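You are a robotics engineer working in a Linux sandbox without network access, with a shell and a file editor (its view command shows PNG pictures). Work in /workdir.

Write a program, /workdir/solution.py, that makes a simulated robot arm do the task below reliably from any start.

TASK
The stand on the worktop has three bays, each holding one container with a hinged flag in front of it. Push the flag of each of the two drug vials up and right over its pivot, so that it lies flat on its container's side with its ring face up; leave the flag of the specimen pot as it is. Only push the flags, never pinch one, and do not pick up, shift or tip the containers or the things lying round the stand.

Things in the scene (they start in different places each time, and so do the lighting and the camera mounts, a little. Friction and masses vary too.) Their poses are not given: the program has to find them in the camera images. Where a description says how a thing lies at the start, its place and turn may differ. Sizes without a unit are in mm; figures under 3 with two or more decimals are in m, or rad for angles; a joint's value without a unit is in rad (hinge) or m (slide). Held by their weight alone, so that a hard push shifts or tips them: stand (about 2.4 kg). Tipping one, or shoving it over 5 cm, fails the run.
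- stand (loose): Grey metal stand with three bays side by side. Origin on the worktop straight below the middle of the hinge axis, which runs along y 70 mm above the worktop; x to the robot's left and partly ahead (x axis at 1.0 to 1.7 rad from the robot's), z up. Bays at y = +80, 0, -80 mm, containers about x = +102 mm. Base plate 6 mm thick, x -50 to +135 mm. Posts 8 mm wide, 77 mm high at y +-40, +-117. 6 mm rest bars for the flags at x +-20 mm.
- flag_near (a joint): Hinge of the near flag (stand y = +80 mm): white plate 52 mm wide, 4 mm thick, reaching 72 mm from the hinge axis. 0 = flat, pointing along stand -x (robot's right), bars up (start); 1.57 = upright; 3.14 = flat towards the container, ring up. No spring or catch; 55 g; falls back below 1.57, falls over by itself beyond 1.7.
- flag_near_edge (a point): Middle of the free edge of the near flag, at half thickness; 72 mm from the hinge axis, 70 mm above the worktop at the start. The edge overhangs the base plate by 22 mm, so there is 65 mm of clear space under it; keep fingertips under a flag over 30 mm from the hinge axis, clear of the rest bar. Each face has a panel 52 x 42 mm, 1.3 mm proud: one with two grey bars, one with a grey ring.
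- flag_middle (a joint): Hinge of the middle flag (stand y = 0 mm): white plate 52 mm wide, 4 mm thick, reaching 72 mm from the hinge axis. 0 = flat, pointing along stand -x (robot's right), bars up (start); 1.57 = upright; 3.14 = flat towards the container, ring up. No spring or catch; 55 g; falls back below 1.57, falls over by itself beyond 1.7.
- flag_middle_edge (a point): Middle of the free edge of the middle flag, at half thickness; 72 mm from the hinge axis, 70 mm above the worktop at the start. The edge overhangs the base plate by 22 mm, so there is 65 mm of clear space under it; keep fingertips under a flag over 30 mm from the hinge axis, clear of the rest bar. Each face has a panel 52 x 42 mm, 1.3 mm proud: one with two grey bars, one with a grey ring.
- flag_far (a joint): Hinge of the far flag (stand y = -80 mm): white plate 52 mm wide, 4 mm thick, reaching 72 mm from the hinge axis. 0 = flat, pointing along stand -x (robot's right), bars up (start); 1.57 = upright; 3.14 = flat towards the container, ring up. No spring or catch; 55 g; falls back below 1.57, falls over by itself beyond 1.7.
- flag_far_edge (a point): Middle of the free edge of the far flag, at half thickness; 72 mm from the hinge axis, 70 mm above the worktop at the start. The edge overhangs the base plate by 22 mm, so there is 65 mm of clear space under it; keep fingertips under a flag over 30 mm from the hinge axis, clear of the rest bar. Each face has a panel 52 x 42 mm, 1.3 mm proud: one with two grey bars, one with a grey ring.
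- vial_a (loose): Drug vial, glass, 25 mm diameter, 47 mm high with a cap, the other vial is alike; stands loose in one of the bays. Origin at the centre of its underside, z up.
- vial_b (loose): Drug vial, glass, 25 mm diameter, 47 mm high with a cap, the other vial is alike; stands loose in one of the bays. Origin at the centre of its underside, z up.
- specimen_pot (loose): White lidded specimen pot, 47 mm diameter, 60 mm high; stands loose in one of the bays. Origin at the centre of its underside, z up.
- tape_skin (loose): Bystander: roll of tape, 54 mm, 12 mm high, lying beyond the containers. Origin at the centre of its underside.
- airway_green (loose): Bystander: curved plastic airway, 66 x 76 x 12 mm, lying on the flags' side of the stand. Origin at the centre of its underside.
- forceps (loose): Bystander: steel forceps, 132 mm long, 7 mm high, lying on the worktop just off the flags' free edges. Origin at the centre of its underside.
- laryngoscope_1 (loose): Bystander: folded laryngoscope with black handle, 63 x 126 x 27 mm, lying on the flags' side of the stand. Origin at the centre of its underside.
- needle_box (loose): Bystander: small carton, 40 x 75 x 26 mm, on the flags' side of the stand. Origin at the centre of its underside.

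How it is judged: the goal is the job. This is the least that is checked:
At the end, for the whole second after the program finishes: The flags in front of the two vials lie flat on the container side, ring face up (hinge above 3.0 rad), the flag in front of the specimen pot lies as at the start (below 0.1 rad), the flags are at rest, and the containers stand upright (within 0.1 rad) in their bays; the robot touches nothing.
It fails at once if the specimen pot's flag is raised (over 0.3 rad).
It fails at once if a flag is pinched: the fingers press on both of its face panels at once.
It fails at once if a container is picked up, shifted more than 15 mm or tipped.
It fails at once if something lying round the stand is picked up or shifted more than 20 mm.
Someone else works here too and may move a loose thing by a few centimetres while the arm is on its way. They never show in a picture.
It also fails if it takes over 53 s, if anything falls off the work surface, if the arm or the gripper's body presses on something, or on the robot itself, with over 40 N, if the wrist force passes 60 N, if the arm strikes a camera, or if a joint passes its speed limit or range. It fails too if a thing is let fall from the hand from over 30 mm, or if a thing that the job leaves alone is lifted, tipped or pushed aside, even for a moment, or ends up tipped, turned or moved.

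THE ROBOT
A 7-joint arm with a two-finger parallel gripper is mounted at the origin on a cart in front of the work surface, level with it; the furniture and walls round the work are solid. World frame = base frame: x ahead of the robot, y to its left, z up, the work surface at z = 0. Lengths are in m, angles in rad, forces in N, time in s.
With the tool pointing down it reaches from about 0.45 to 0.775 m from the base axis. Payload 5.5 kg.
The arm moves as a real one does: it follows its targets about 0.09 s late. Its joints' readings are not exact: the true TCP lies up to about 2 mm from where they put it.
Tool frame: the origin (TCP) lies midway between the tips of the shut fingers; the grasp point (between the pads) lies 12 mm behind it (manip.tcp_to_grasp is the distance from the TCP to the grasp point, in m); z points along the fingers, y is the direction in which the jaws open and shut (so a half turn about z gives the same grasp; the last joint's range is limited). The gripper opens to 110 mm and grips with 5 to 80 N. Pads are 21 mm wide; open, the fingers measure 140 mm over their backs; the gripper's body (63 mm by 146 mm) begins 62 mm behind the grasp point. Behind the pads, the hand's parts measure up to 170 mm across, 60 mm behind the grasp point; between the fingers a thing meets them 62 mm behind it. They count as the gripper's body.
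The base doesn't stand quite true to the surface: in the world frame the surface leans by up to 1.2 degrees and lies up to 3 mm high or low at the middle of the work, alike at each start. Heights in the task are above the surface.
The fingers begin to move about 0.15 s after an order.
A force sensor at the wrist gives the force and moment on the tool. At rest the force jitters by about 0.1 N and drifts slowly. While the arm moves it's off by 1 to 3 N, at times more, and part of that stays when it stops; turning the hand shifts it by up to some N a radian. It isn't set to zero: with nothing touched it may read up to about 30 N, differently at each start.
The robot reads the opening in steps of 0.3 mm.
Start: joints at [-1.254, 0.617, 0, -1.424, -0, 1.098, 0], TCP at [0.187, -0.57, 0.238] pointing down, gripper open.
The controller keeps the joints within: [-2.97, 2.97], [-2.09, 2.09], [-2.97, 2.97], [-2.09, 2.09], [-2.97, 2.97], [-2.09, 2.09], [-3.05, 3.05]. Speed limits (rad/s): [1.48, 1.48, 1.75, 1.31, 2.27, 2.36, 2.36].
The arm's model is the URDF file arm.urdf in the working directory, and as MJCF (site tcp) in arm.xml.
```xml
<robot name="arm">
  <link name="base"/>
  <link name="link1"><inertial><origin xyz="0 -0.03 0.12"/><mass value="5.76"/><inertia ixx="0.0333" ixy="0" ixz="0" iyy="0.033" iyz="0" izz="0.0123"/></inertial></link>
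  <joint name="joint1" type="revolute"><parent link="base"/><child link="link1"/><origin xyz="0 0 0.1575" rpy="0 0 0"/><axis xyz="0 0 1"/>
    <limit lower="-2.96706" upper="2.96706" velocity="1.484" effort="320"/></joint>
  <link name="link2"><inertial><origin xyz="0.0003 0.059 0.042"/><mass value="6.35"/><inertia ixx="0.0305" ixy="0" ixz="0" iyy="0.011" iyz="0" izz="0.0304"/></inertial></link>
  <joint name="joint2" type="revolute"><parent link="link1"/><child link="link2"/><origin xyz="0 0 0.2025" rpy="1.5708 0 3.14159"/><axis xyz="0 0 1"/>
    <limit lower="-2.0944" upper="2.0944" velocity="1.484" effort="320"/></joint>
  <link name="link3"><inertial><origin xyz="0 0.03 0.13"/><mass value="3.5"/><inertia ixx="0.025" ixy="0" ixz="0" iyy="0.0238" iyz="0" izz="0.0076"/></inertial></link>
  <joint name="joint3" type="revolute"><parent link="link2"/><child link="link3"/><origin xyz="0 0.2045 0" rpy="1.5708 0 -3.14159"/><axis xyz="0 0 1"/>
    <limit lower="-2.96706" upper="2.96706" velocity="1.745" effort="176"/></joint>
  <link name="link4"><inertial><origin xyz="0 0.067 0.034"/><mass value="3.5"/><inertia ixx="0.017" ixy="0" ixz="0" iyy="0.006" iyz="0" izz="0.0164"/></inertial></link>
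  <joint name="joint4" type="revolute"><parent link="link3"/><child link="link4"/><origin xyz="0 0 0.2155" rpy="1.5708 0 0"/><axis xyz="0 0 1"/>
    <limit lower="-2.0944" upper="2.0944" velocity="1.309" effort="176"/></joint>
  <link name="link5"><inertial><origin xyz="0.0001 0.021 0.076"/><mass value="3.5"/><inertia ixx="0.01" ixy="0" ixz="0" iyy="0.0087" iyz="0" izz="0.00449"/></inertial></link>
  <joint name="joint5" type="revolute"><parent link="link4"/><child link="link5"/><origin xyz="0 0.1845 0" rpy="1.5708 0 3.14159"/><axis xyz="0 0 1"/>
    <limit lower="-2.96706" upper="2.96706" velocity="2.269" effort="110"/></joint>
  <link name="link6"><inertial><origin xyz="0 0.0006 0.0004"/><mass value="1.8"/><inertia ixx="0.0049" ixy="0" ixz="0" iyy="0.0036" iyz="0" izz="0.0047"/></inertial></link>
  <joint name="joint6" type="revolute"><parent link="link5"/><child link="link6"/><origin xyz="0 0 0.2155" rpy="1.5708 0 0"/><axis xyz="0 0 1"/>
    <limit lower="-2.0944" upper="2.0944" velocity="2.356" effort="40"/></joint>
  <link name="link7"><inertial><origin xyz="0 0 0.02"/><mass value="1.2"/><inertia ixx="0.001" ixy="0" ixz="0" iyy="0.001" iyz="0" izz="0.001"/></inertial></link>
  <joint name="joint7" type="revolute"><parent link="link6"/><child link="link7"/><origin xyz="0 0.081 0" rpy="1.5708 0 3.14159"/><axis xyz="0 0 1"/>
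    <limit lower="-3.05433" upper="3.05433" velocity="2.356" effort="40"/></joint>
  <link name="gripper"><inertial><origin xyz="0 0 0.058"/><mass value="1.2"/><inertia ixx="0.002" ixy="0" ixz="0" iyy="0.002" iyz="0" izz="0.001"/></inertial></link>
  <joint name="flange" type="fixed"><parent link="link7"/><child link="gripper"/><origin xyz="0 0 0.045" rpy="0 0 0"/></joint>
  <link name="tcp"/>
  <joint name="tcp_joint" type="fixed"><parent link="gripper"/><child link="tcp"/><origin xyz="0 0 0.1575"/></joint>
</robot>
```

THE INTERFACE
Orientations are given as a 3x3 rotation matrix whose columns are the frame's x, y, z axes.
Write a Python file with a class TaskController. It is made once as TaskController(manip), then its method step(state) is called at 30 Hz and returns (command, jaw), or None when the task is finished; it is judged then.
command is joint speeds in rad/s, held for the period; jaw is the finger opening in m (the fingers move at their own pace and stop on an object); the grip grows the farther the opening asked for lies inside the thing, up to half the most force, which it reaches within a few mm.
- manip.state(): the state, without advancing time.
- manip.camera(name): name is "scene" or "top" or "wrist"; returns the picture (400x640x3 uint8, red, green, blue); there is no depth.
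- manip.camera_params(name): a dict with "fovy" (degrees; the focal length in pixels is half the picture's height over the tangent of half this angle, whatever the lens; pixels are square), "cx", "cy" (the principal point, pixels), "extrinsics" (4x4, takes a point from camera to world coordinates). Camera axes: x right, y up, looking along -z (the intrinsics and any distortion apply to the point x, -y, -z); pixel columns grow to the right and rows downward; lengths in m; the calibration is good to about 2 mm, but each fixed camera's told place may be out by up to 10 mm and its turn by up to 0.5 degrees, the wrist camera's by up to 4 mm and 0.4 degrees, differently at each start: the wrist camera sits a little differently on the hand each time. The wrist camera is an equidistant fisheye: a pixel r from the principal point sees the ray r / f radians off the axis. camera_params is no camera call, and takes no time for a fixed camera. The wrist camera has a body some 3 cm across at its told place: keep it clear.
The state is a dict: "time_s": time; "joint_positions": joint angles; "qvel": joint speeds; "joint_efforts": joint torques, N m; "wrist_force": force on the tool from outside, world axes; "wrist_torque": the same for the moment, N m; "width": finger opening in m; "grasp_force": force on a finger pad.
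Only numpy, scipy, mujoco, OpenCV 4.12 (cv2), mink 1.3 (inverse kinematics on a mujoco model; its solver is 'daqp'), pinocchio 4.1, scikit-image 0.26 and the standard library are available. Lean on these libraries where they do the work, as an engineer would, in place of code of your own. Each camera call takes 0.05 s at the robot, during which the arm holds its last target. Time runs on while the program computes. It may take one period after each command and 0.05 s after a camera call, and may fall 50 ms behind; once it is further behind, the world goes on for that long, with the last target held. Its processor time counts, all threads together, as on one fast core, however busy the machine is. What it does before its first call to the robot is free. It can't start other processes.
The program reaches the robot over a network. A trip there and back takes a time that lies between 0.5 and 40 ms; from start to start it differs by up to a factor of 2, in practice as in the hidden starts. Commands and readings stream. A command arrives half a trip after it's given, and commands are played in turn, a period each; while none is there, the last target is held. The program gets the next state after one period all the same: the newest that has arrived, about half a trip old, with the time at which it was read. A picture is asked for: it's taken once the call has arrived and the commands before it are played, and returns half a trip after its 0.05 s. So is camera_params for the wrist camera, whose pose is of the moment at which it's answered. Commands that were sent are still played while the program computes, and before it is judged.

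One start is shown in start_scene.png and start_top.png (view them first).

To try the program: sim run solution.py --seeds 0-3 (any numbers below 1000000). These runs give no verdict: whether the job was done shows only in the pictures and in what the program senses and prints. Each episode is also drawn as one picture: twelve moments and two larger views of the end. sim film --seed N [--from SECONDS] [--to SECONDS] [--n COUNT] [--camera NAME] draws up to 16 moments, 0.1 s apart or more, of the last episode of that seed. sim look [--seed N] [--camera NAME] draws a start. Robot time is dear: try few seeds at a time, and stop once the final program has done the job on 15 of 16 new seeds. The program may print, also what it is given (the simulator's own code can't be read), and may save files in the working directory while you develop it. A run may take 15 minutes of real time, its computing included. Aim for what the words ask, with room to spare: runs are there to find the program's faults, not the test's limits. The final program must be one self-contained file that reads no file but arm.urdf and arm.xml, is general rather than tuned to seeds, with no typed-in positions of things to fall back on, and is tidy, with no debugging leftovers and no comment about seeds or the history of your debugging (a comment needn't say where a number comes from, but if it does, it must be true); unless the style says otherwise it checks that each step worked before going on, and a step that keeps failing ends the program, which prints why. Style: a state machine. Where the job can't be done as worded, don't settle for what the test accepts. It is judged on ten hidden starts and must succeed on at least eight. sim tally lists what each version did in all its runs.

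View /workdir/start_scene.png

View /workdir/start_top.png

```bash
cd /workdir; ls -la; cat arm.xml; sim --help; sim run --help; sim look --help; nproc
```

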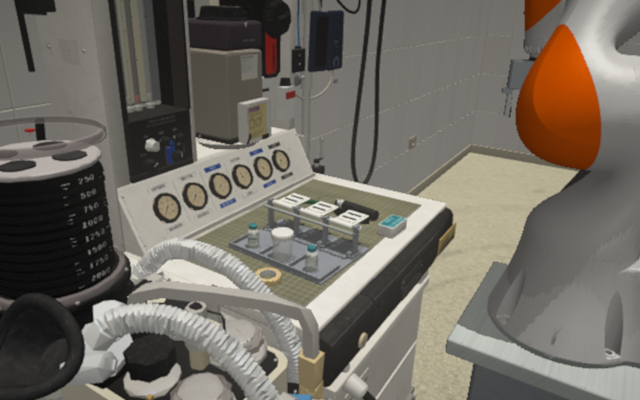

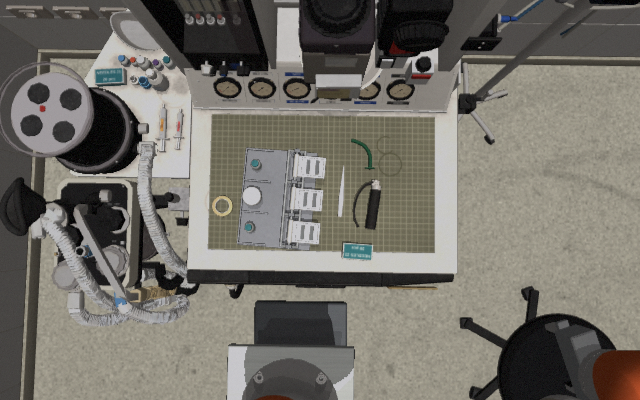

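```text
total 776
drwxr-xr-x  3 agent agent   4096 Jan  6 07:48 .
drwxr-xr-x 23 root  root    4096 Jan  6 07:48 ..
-rw-r--r--  1 agent agent   3287 Jan  1  1970 arm.urdf
-rw-r--r--  1 agent agent   2241 Jan  1  1970 arm.xml
drwxr-xr-x  2 agent agent   4096 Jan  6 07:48 pics
-rw-r--r--  1 agent agent 345327 Jan  1  1970 start_scene.png
-rw-r--r--  1 agent agent 424885 Jan  1  1970 start_top.png
<mujoco model="arm">
  <compiler angle="radian" eulerseq="XYZ"/>
  <worldbody>
    <body name="link1" pos="0 0 0.1575" euler="0 0 0">
      <joint name="joint1" axis="0 0 1" range="-2.96706 2.96706" armature="6.61"/>
      <inertial pos="0 -0.03 0.12" mass="5.76" fullinertia="0.0333 0.033 0.0123 0 0 0"/>
      <body name="link2" pos="0 0 0.2025" euler="1.5708 0 3.14159">
        <joint name="joint2" axis="0 0 1" range="-2.0944 2.0944" armature="6.61"/>
        <inertial pos="0.0003 0.059 0.042" mass="6.35" fullinertia="0.0305 0.011 0.0304 0 0 0"/>
        <body name="link3" pos="0 0.2045 0" euler="1.5708 0 -3.14159">
          <joint name="joint3" axis="0 0 1" range="-2.96706 2.96706" armature="3.13"/>
          <inertial pos="0 0.03 0.13" mass="3.5" fullinertia="0.025 0.0238 0.0076 0 0 0"/>
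          <body name="link4" pos="0 0 0.2155" euler="1.5708 0 0">
            <joint name="joint4" axis="0 0 1" range="-2.0944 2.0944" armature="3.13"/>
            <inertial pos="0 0.067 0.034" mass="3.5" fullinertia="0.017 0.006 0.0164 0 0 0"/>
            <body name="link5" pos="0 0.1845 0" euler="1.5708 0 3.14159">
              <joint name="joint5" axis="0 0 1" range="-2.96706 2.96706" armature="1.76"/>
              <inertial pos="0.0001 0.021 0.076" mass="3.5" fullinertia="0.01 0.0087 0.00449 0 0 0"/>
              <body name="link6" pos="0 0 0.2155" euler="1.5708 0 0">
                <joint name="joint6" axis="0 0 1" range="-2.0944 2.0944" armature="0.514"/>
                <inertial pos="0 0.0006 0.0004" mass="1.8" fullinertia="0.0049 0.0036 0.0047 0 0 0"/>
                <body name="link7" pos="0 0.081 0" euler="1.5708 0 3.14159">
                  <joint name="joint7" axis="0 0 1" range="-3.05433 3.05433" armature="0.504"/>
                  <inertial pos="0 0 0.02" mass="1.2" fullinertia="0.001 0.001 0.001 0 0 0"/>
                  <body name="gripper" pos="0 0 0.045" euler="0 0 0">
                    <inertial pos="0 0 0.058" mass="1.2" diaginertia="0.002 0.002 0.001"/>
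                    <site name="tcp" pos="0 0 0.1575"/>
                  </body>
                </body>
              </body>
            </body>
          </body>
        </body>
      </body>
    </body>
  </worldbody>
</mujoco>usage: sim [-h] {run,look,film,tally} ...

positional arguments:
  {run,look,film,tally}

options:
  -h, --help            show this help message and exit
usage: sim run [-h] [--seeds SEEDS] [--film] program

positional arguments:
  program

options:
  -h, --help     show this help message and exit
  --seeds SEEDS
  --film
usage: sim look [-h] [--seed SEED] [--camera CAMERA]

options:
  -h, --help       show this help message and exit
  --seed SEED
  --camera CAMERA
4
```

```bash
cd /workdir; for s in 1 2 3 4 5 6; do sim look --seed $s --camera top; done; sim look --seed 1 --camera wrist; sim look --seed 1; ls pics; sim film --help
```

```text
picture: /workdir/pics/look_1.png
picture: /workdir/pics/look_2.png
picture: /workdir/pics/look_3.png
picture: /workdir/pics/look_4.png
picture: /workdir/pics/look_5.png
picture: /workdir/pics/look_6.png
picture: /workdir/pics/look_7.png
picture: /workdir/pics/look_8.png
look_1.png
look_2.png
look_3.png
look_4.png
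look_5.png
look_6.png
look_7.png
look_8.png
usage: sim film [-h] [--seed SEED] [--from START] [--to STOP] [--n N]
                [--camera CAMERA]

options:
  -h, --help       show this help message and exit
  --seed SEED
  --from START
  --to STOP
  --n N
  --camera CAMERA
```

```bash
cd /workdir; python3 -c "
import cv2,numpy as np
I=[cv2.imread(f'pics/look_{i}.png') for i in range(1,9)]
print([i.shape for i in I])
C=[cv2.resize(i[70:290,170:470],None,fx=2,fy=2,interpolation=cv2.INTER_CUBIC) for i in I[:6]]
cv2.imwrite('m.png',np.vstack([np.hstack(C[:3]),np.hstack(C[3:])]))
"
```

View /workdir/m.png

View /workdir/pics/look_7.png

```text
[(400, 640, 3), (400, 640, 3), (400, 640, 3), (400, 640, 3), (400, 640, 3), (400, 640, 3), (400, 640, 3), (400, 640, 3)]
```

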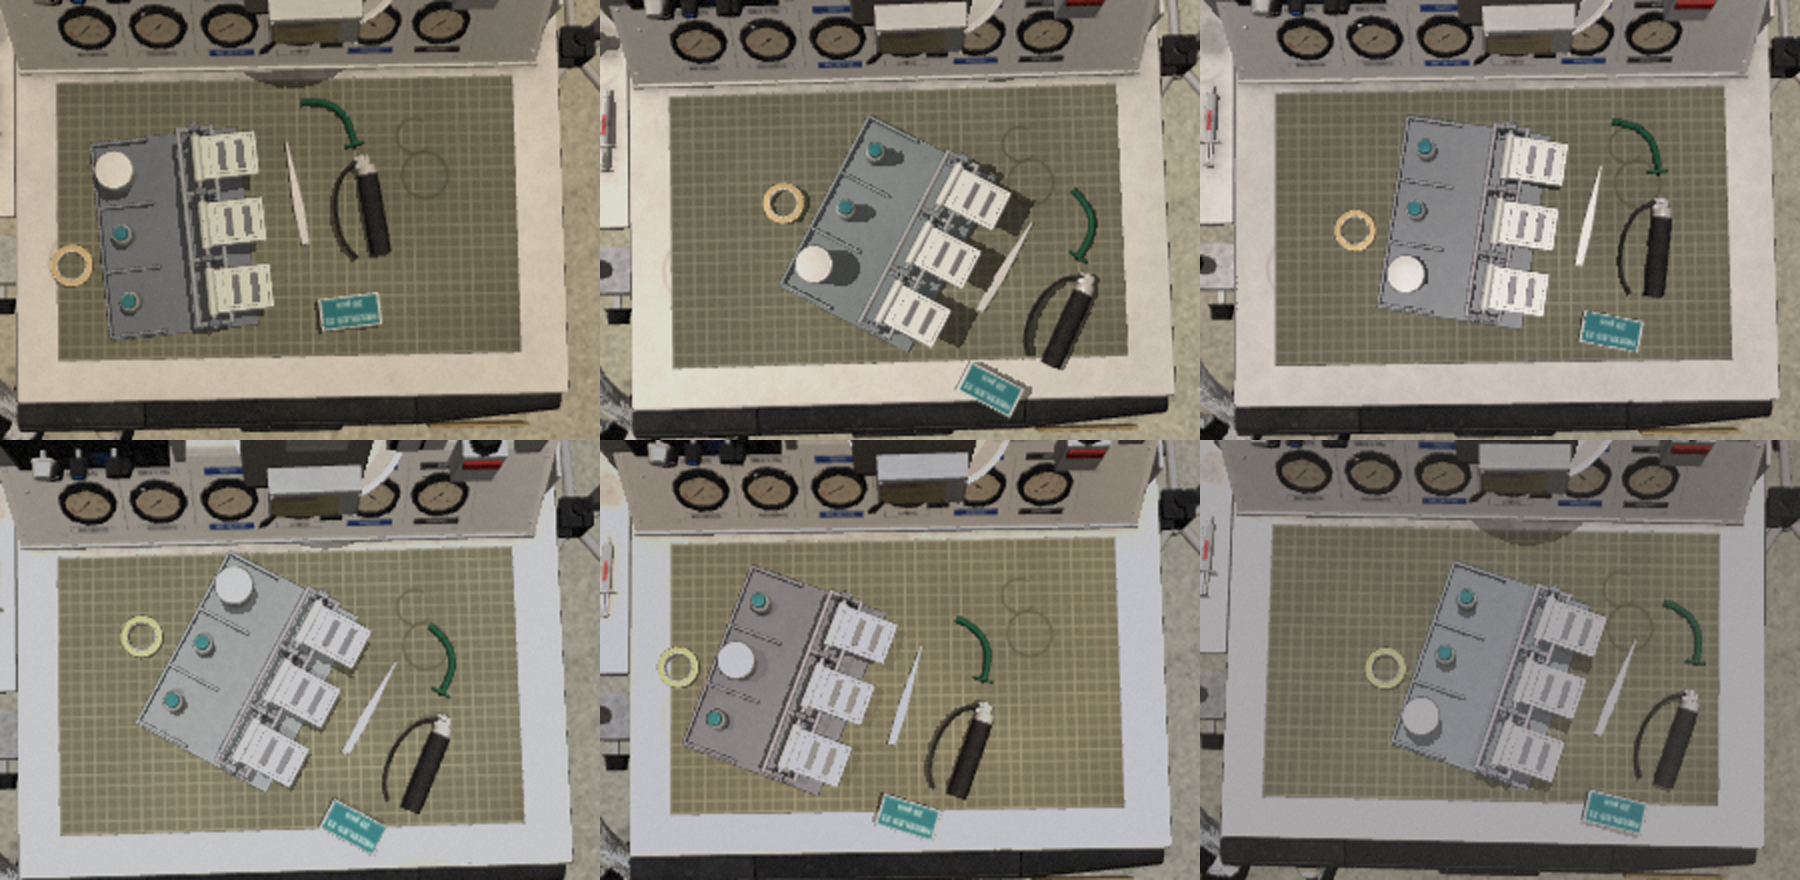

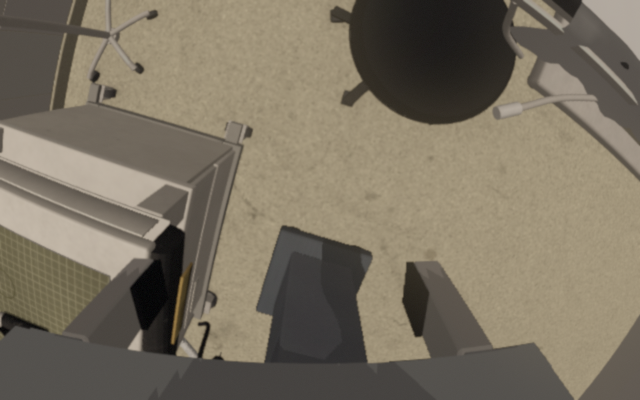

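```bash
cd /workdir; mkdir -p d; cat > probe.py <<'E'
import numpy as np, cv2, pickle, time
class TaskController:
    def __init__(s,m): s.m=m; s.n=0
    def step(s,st):
        s.n+=1
        if s.n==1:
            np.set_printoptions(precision=4,suppress=True)
            print(st); D={'st':st}
            for c in ('scene','top','wrist'):
                p=s.m.camera_params(c); print(c,p); D[c]=(s.m.camera(c),p)
            pickle.dump(D,open('d/probe.pkl','wb'))
            print([a for a in dir(s.m) if a[0]!='_'])
        if s.n>30: return None
        return np.zeros(7),0.0
E
sim run probe.py --seeds 0
```

```text
seed 0: ran (2.63 s)
  peaks (forces smoothed over 0.04 s; joint_speed as a share of its limit): {'wrist_N': 0.04, 'joint_speed': 0.0}
  printed:
    {'time_s': 0.0, 'joint_positions': array([-1.254 ,  0.6173,  0.    , -1.4244,  0.    ,  1.0983,  0.    ]), 'qvel': array([-0.001 , -0.0001, -0.0007,  0.0001,  0.0002,  0.0006,  0.0003]), 'joint_efforts': array([ -0.3335, -61.0877,  -0.5666,  24.4053,  -0.6579,   0.0786,
             0.0678]), 'wrist_force': array([ 3.0027,  5.7486, -9.6275]), 'wrist_torque': array([ 0.1982, -0.1973, -0.0573]), 'grasp_force': 0.0, 'width': 0.110592}
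    scene {'fovy': 44.26161944290982, 'cx': 317.00366670518474, 'cy': 197.9433552168546, 'extrinsics': array([[-0.8781,  0.1564, -0.4522, -0.0047],
           [-0.4779, -0.3344,  0.8123,  0.8364],
           [-0.0242,  0.9294,  0.3684,  0.4842],
           [ 0.    ,  0.    ,  0.    ,  1.    ]])}
    top {'fovy': 39.87074748747419, 'cx': 314.5840931284848, 'cy': 196.66752543575654, 'extrinsics': array([[-0.0003,  0.9957, -0.0932,  0.421 ],
           [-0.9998,  0.0014,  0.0183, -0.023 ],
           [ 0.0183,  0.0931,  0.9955,  1.3845],
           [ 0.    ,  0.    ,  0.    ,  1.    ]])}
    wrist {'fovy': 58.24724369887998, 'cx': 319.32098021910286, 'cy': 204.66141254309915, 'extrinsics': array([[-0.9505,  0.296 ,  0.0948,  0.197 ],
           [-0.3108, -0.9056, -0.2885, -0.6495],
           [ 0.0004, -0.3037,  0.9528,  0.3752],
           [ 0.    ,  0.    ,  0.    ,  1.    ]])}
    ['IKError', 'camera', 'camera_params', 'state', 'tcp_to_grasp']
seed 0 drawn, picture: /workdir/pics/film_1_0.png
1 run
```

```bash
cd /workdir; cat > t.py <<'E'
import pickle,numpy as np,cv2,mujoco
np.set_printoptions(precision=3,suppress=True)
D=pickle.load(open('d/probe.pkl','rb'))
a=cv2.resize(D['scene'][0][0:300,100:460,::-1],None,fx=3,fy=3,interpolation=cv2.INTER_CUBIC)
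b=cv2.resize(D['top'][0][0:300,170:500,::-1],None,fx=3,fy=3,interpolation=cv2.INTER_CUBIC)
cv2.imwrite('m.png',np.hstack([a,b]))
m=mujoco.MjModel.from_xml_path('arm.xml');d=mujoco.MjData(m);d.qpos[:]=D['st']['joint_positions'];mujoco.mj_forward(m,d)
T=np.eye(4);T[:3,:3]=d.site_xmat[0].reshape(3,3);T[:3,3]=d.site_xpos[0];print(T);print(np.linalg.inv(T)@D['wrist'][1]['extrinsics'])
E
python3 t.py
```

View /workdir/m.png

View /workdir/pics/film_1_0.png

```text
[[-0.312  0.95   0.001  0.187]
 [ 0.95   0.312 -0.002 -0.57 ]
 [-0.002  0.    -1.     0.238]
 [ 0.     0.     0.     1.   ]]
[[ 0.001 -0.952 -0.305 -0.079]
 [-1.    -0.001  0.    -0.015]
 [-0.     0.305 -0.952 -0.138]
 [ 0.     0.     0.     1.   ]]
```

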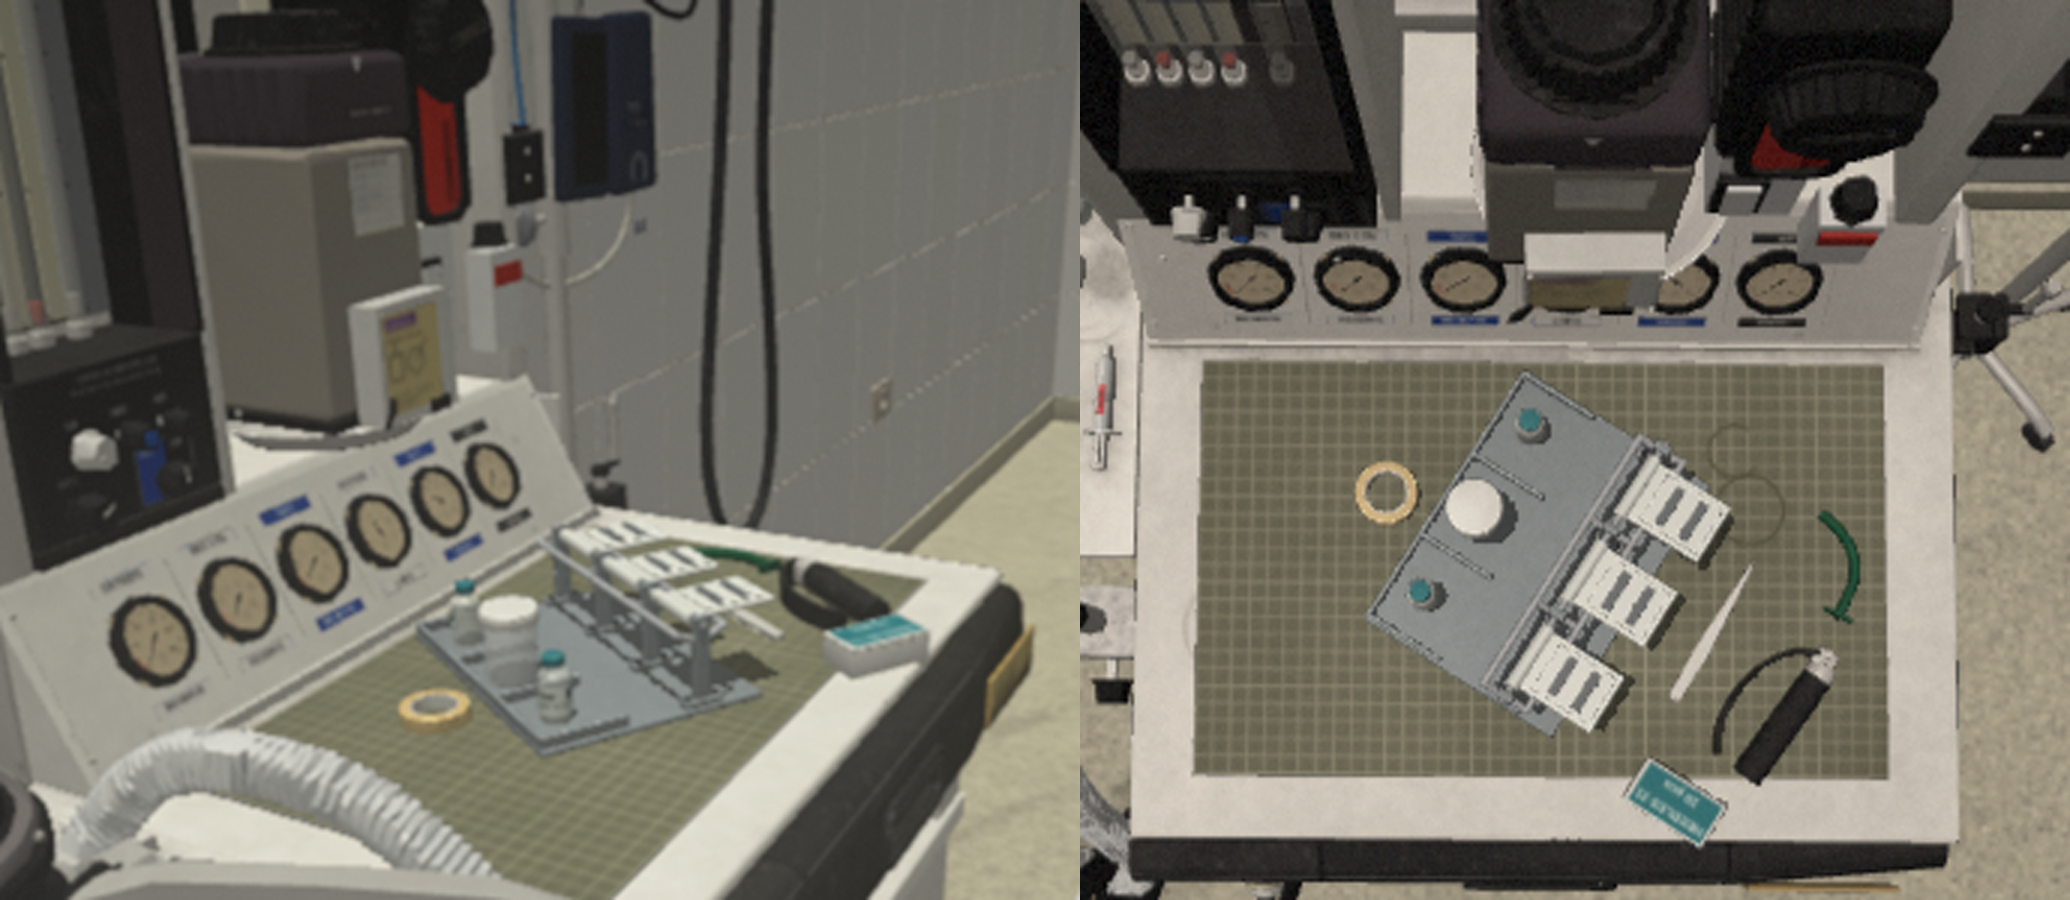

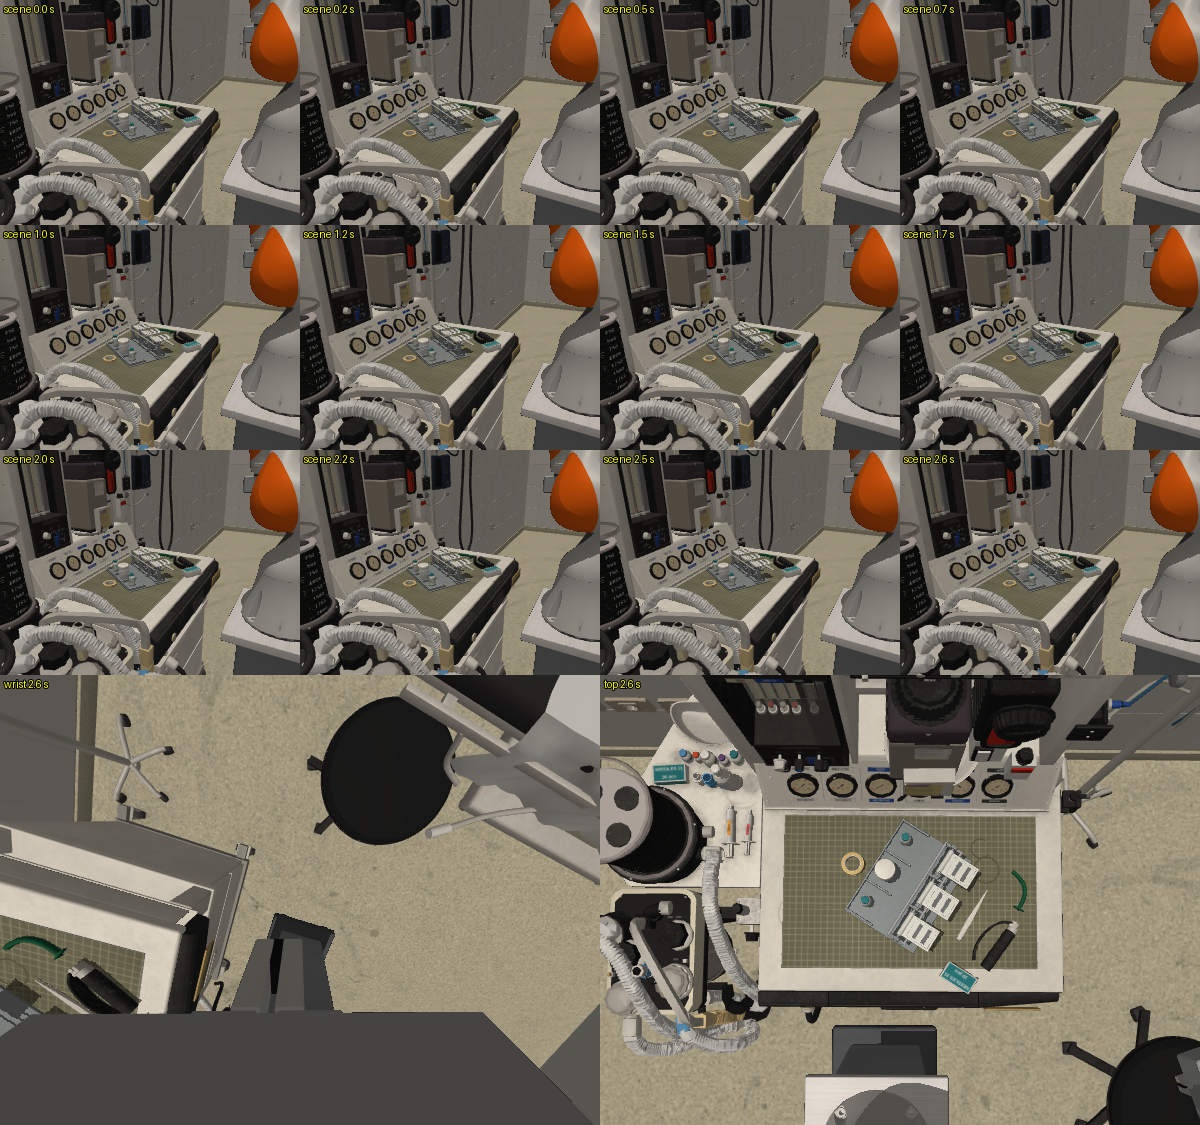

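```bash
cd /workdir; cat > t.py <<'E'
import pickle,numpy as np,cv2,mujoco
np.set_printoptions(precision=3,suppress=True)
D=pickle.load(open('d/probe.pkl','rb'))
def ray(c,u,v):
    p=D[c][1];f=200/np.tan(np.radians(p['fovy'])/2);E=p['extrinsics']
    r=E[:3,:3]@[(u-p['cx'])/f,-(v-p['cy'])/f,-1];return E[:3,3],r/np.linalg.norm(r)
def tri(s,t):
    o1,r1=ray('scene',s[0]/3+100,s[1]/3);o2,r2=ray('top',(t[0]-1080)/3+170,t[1]/3)
    k=np.linalg.lstsq(np.c_[r1,-r2],o2-o1,rcond=None)[0];a=o1+k[0]*r1;b=o2+k[1]*r2;return (a+b)/2,round(np.linalg.norm(a-b),3)
for n,s,t in [('mon TL',(378,305),(1527,270)),('mon TR',(442,287),(1665,270)),('panel top R',(527,377),(1950,228)),('panel bot R',(592,510),(1918,347)),('vap top',(335,60),(1500,160)),('red sw',(508,272),(1847,238)),('knob',(490,228),(1853,200)),('black knob',(490,40),(1850,130)),('vial',(552,657),(1421,592)),('vial',(464,585),(1529,419)),('pot',(507,607),(1474,508)),('corner',(1000,572),(1957,838))]: print(n,tri(s,t))
def onz(u,v,z):
    o,r=ray('top',u,v);return o+r*(z-o[2])/r[2]
for n,u,v in [('s0',(1625-1080)/3+170,200),('s1',170+232/2,70+222/2),('s2',170+345/2,70+258/2),('s4',170+305/2,70+255/2),('s6',170+350/2,70+250/2)]: print(n,onz(u,v,.073))
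E
python3 t.py
```

```text
mon TL (array([ 0.737, -0.057,  0.279]), np.float64(0.017))
mon TR (array([ 0.741, -0.15 ,  0.276]), np.float64(0.011))
panel top R (array([ 0.816, -0.385,  0.142]), np.float64(0.007))
panel bot R (array([ 0.754, -0.395,  0.006]), np.float64(0.01))
vap top (array([ 0.746, -0.04 ,  0.459]), np.float64(0.025))
red sw (array([ 0.765, -0.279,  0.267]), np.float64(0.016))
knob (array([ 0.779, -0.275,  0.306]), np.float64(0.016))
black knob (array([ 0.756, -0.242,  0.467]), np.float64(0.037))
vial (array([0.538, 0.024, 0.052]), np.float64(0.013))
vial (array([ 0.679, -0.064,  0.054]), np.float64(0.015))
pot (array([ 0.605, -0.019,  0.064]), np.float64(0.013))
corner (array([ 0.336, -0.422, -0.005]), np.float64(0.014))
s0 [ 0.536 -0.136  0.073]
s1 [0.581 0.021 0.073]
s2 [ 0.538 -0.114  0.073]
s4 [ 0.542 -0.066  0.073]
s6 [ 0.548 -0.12   0.073]
```

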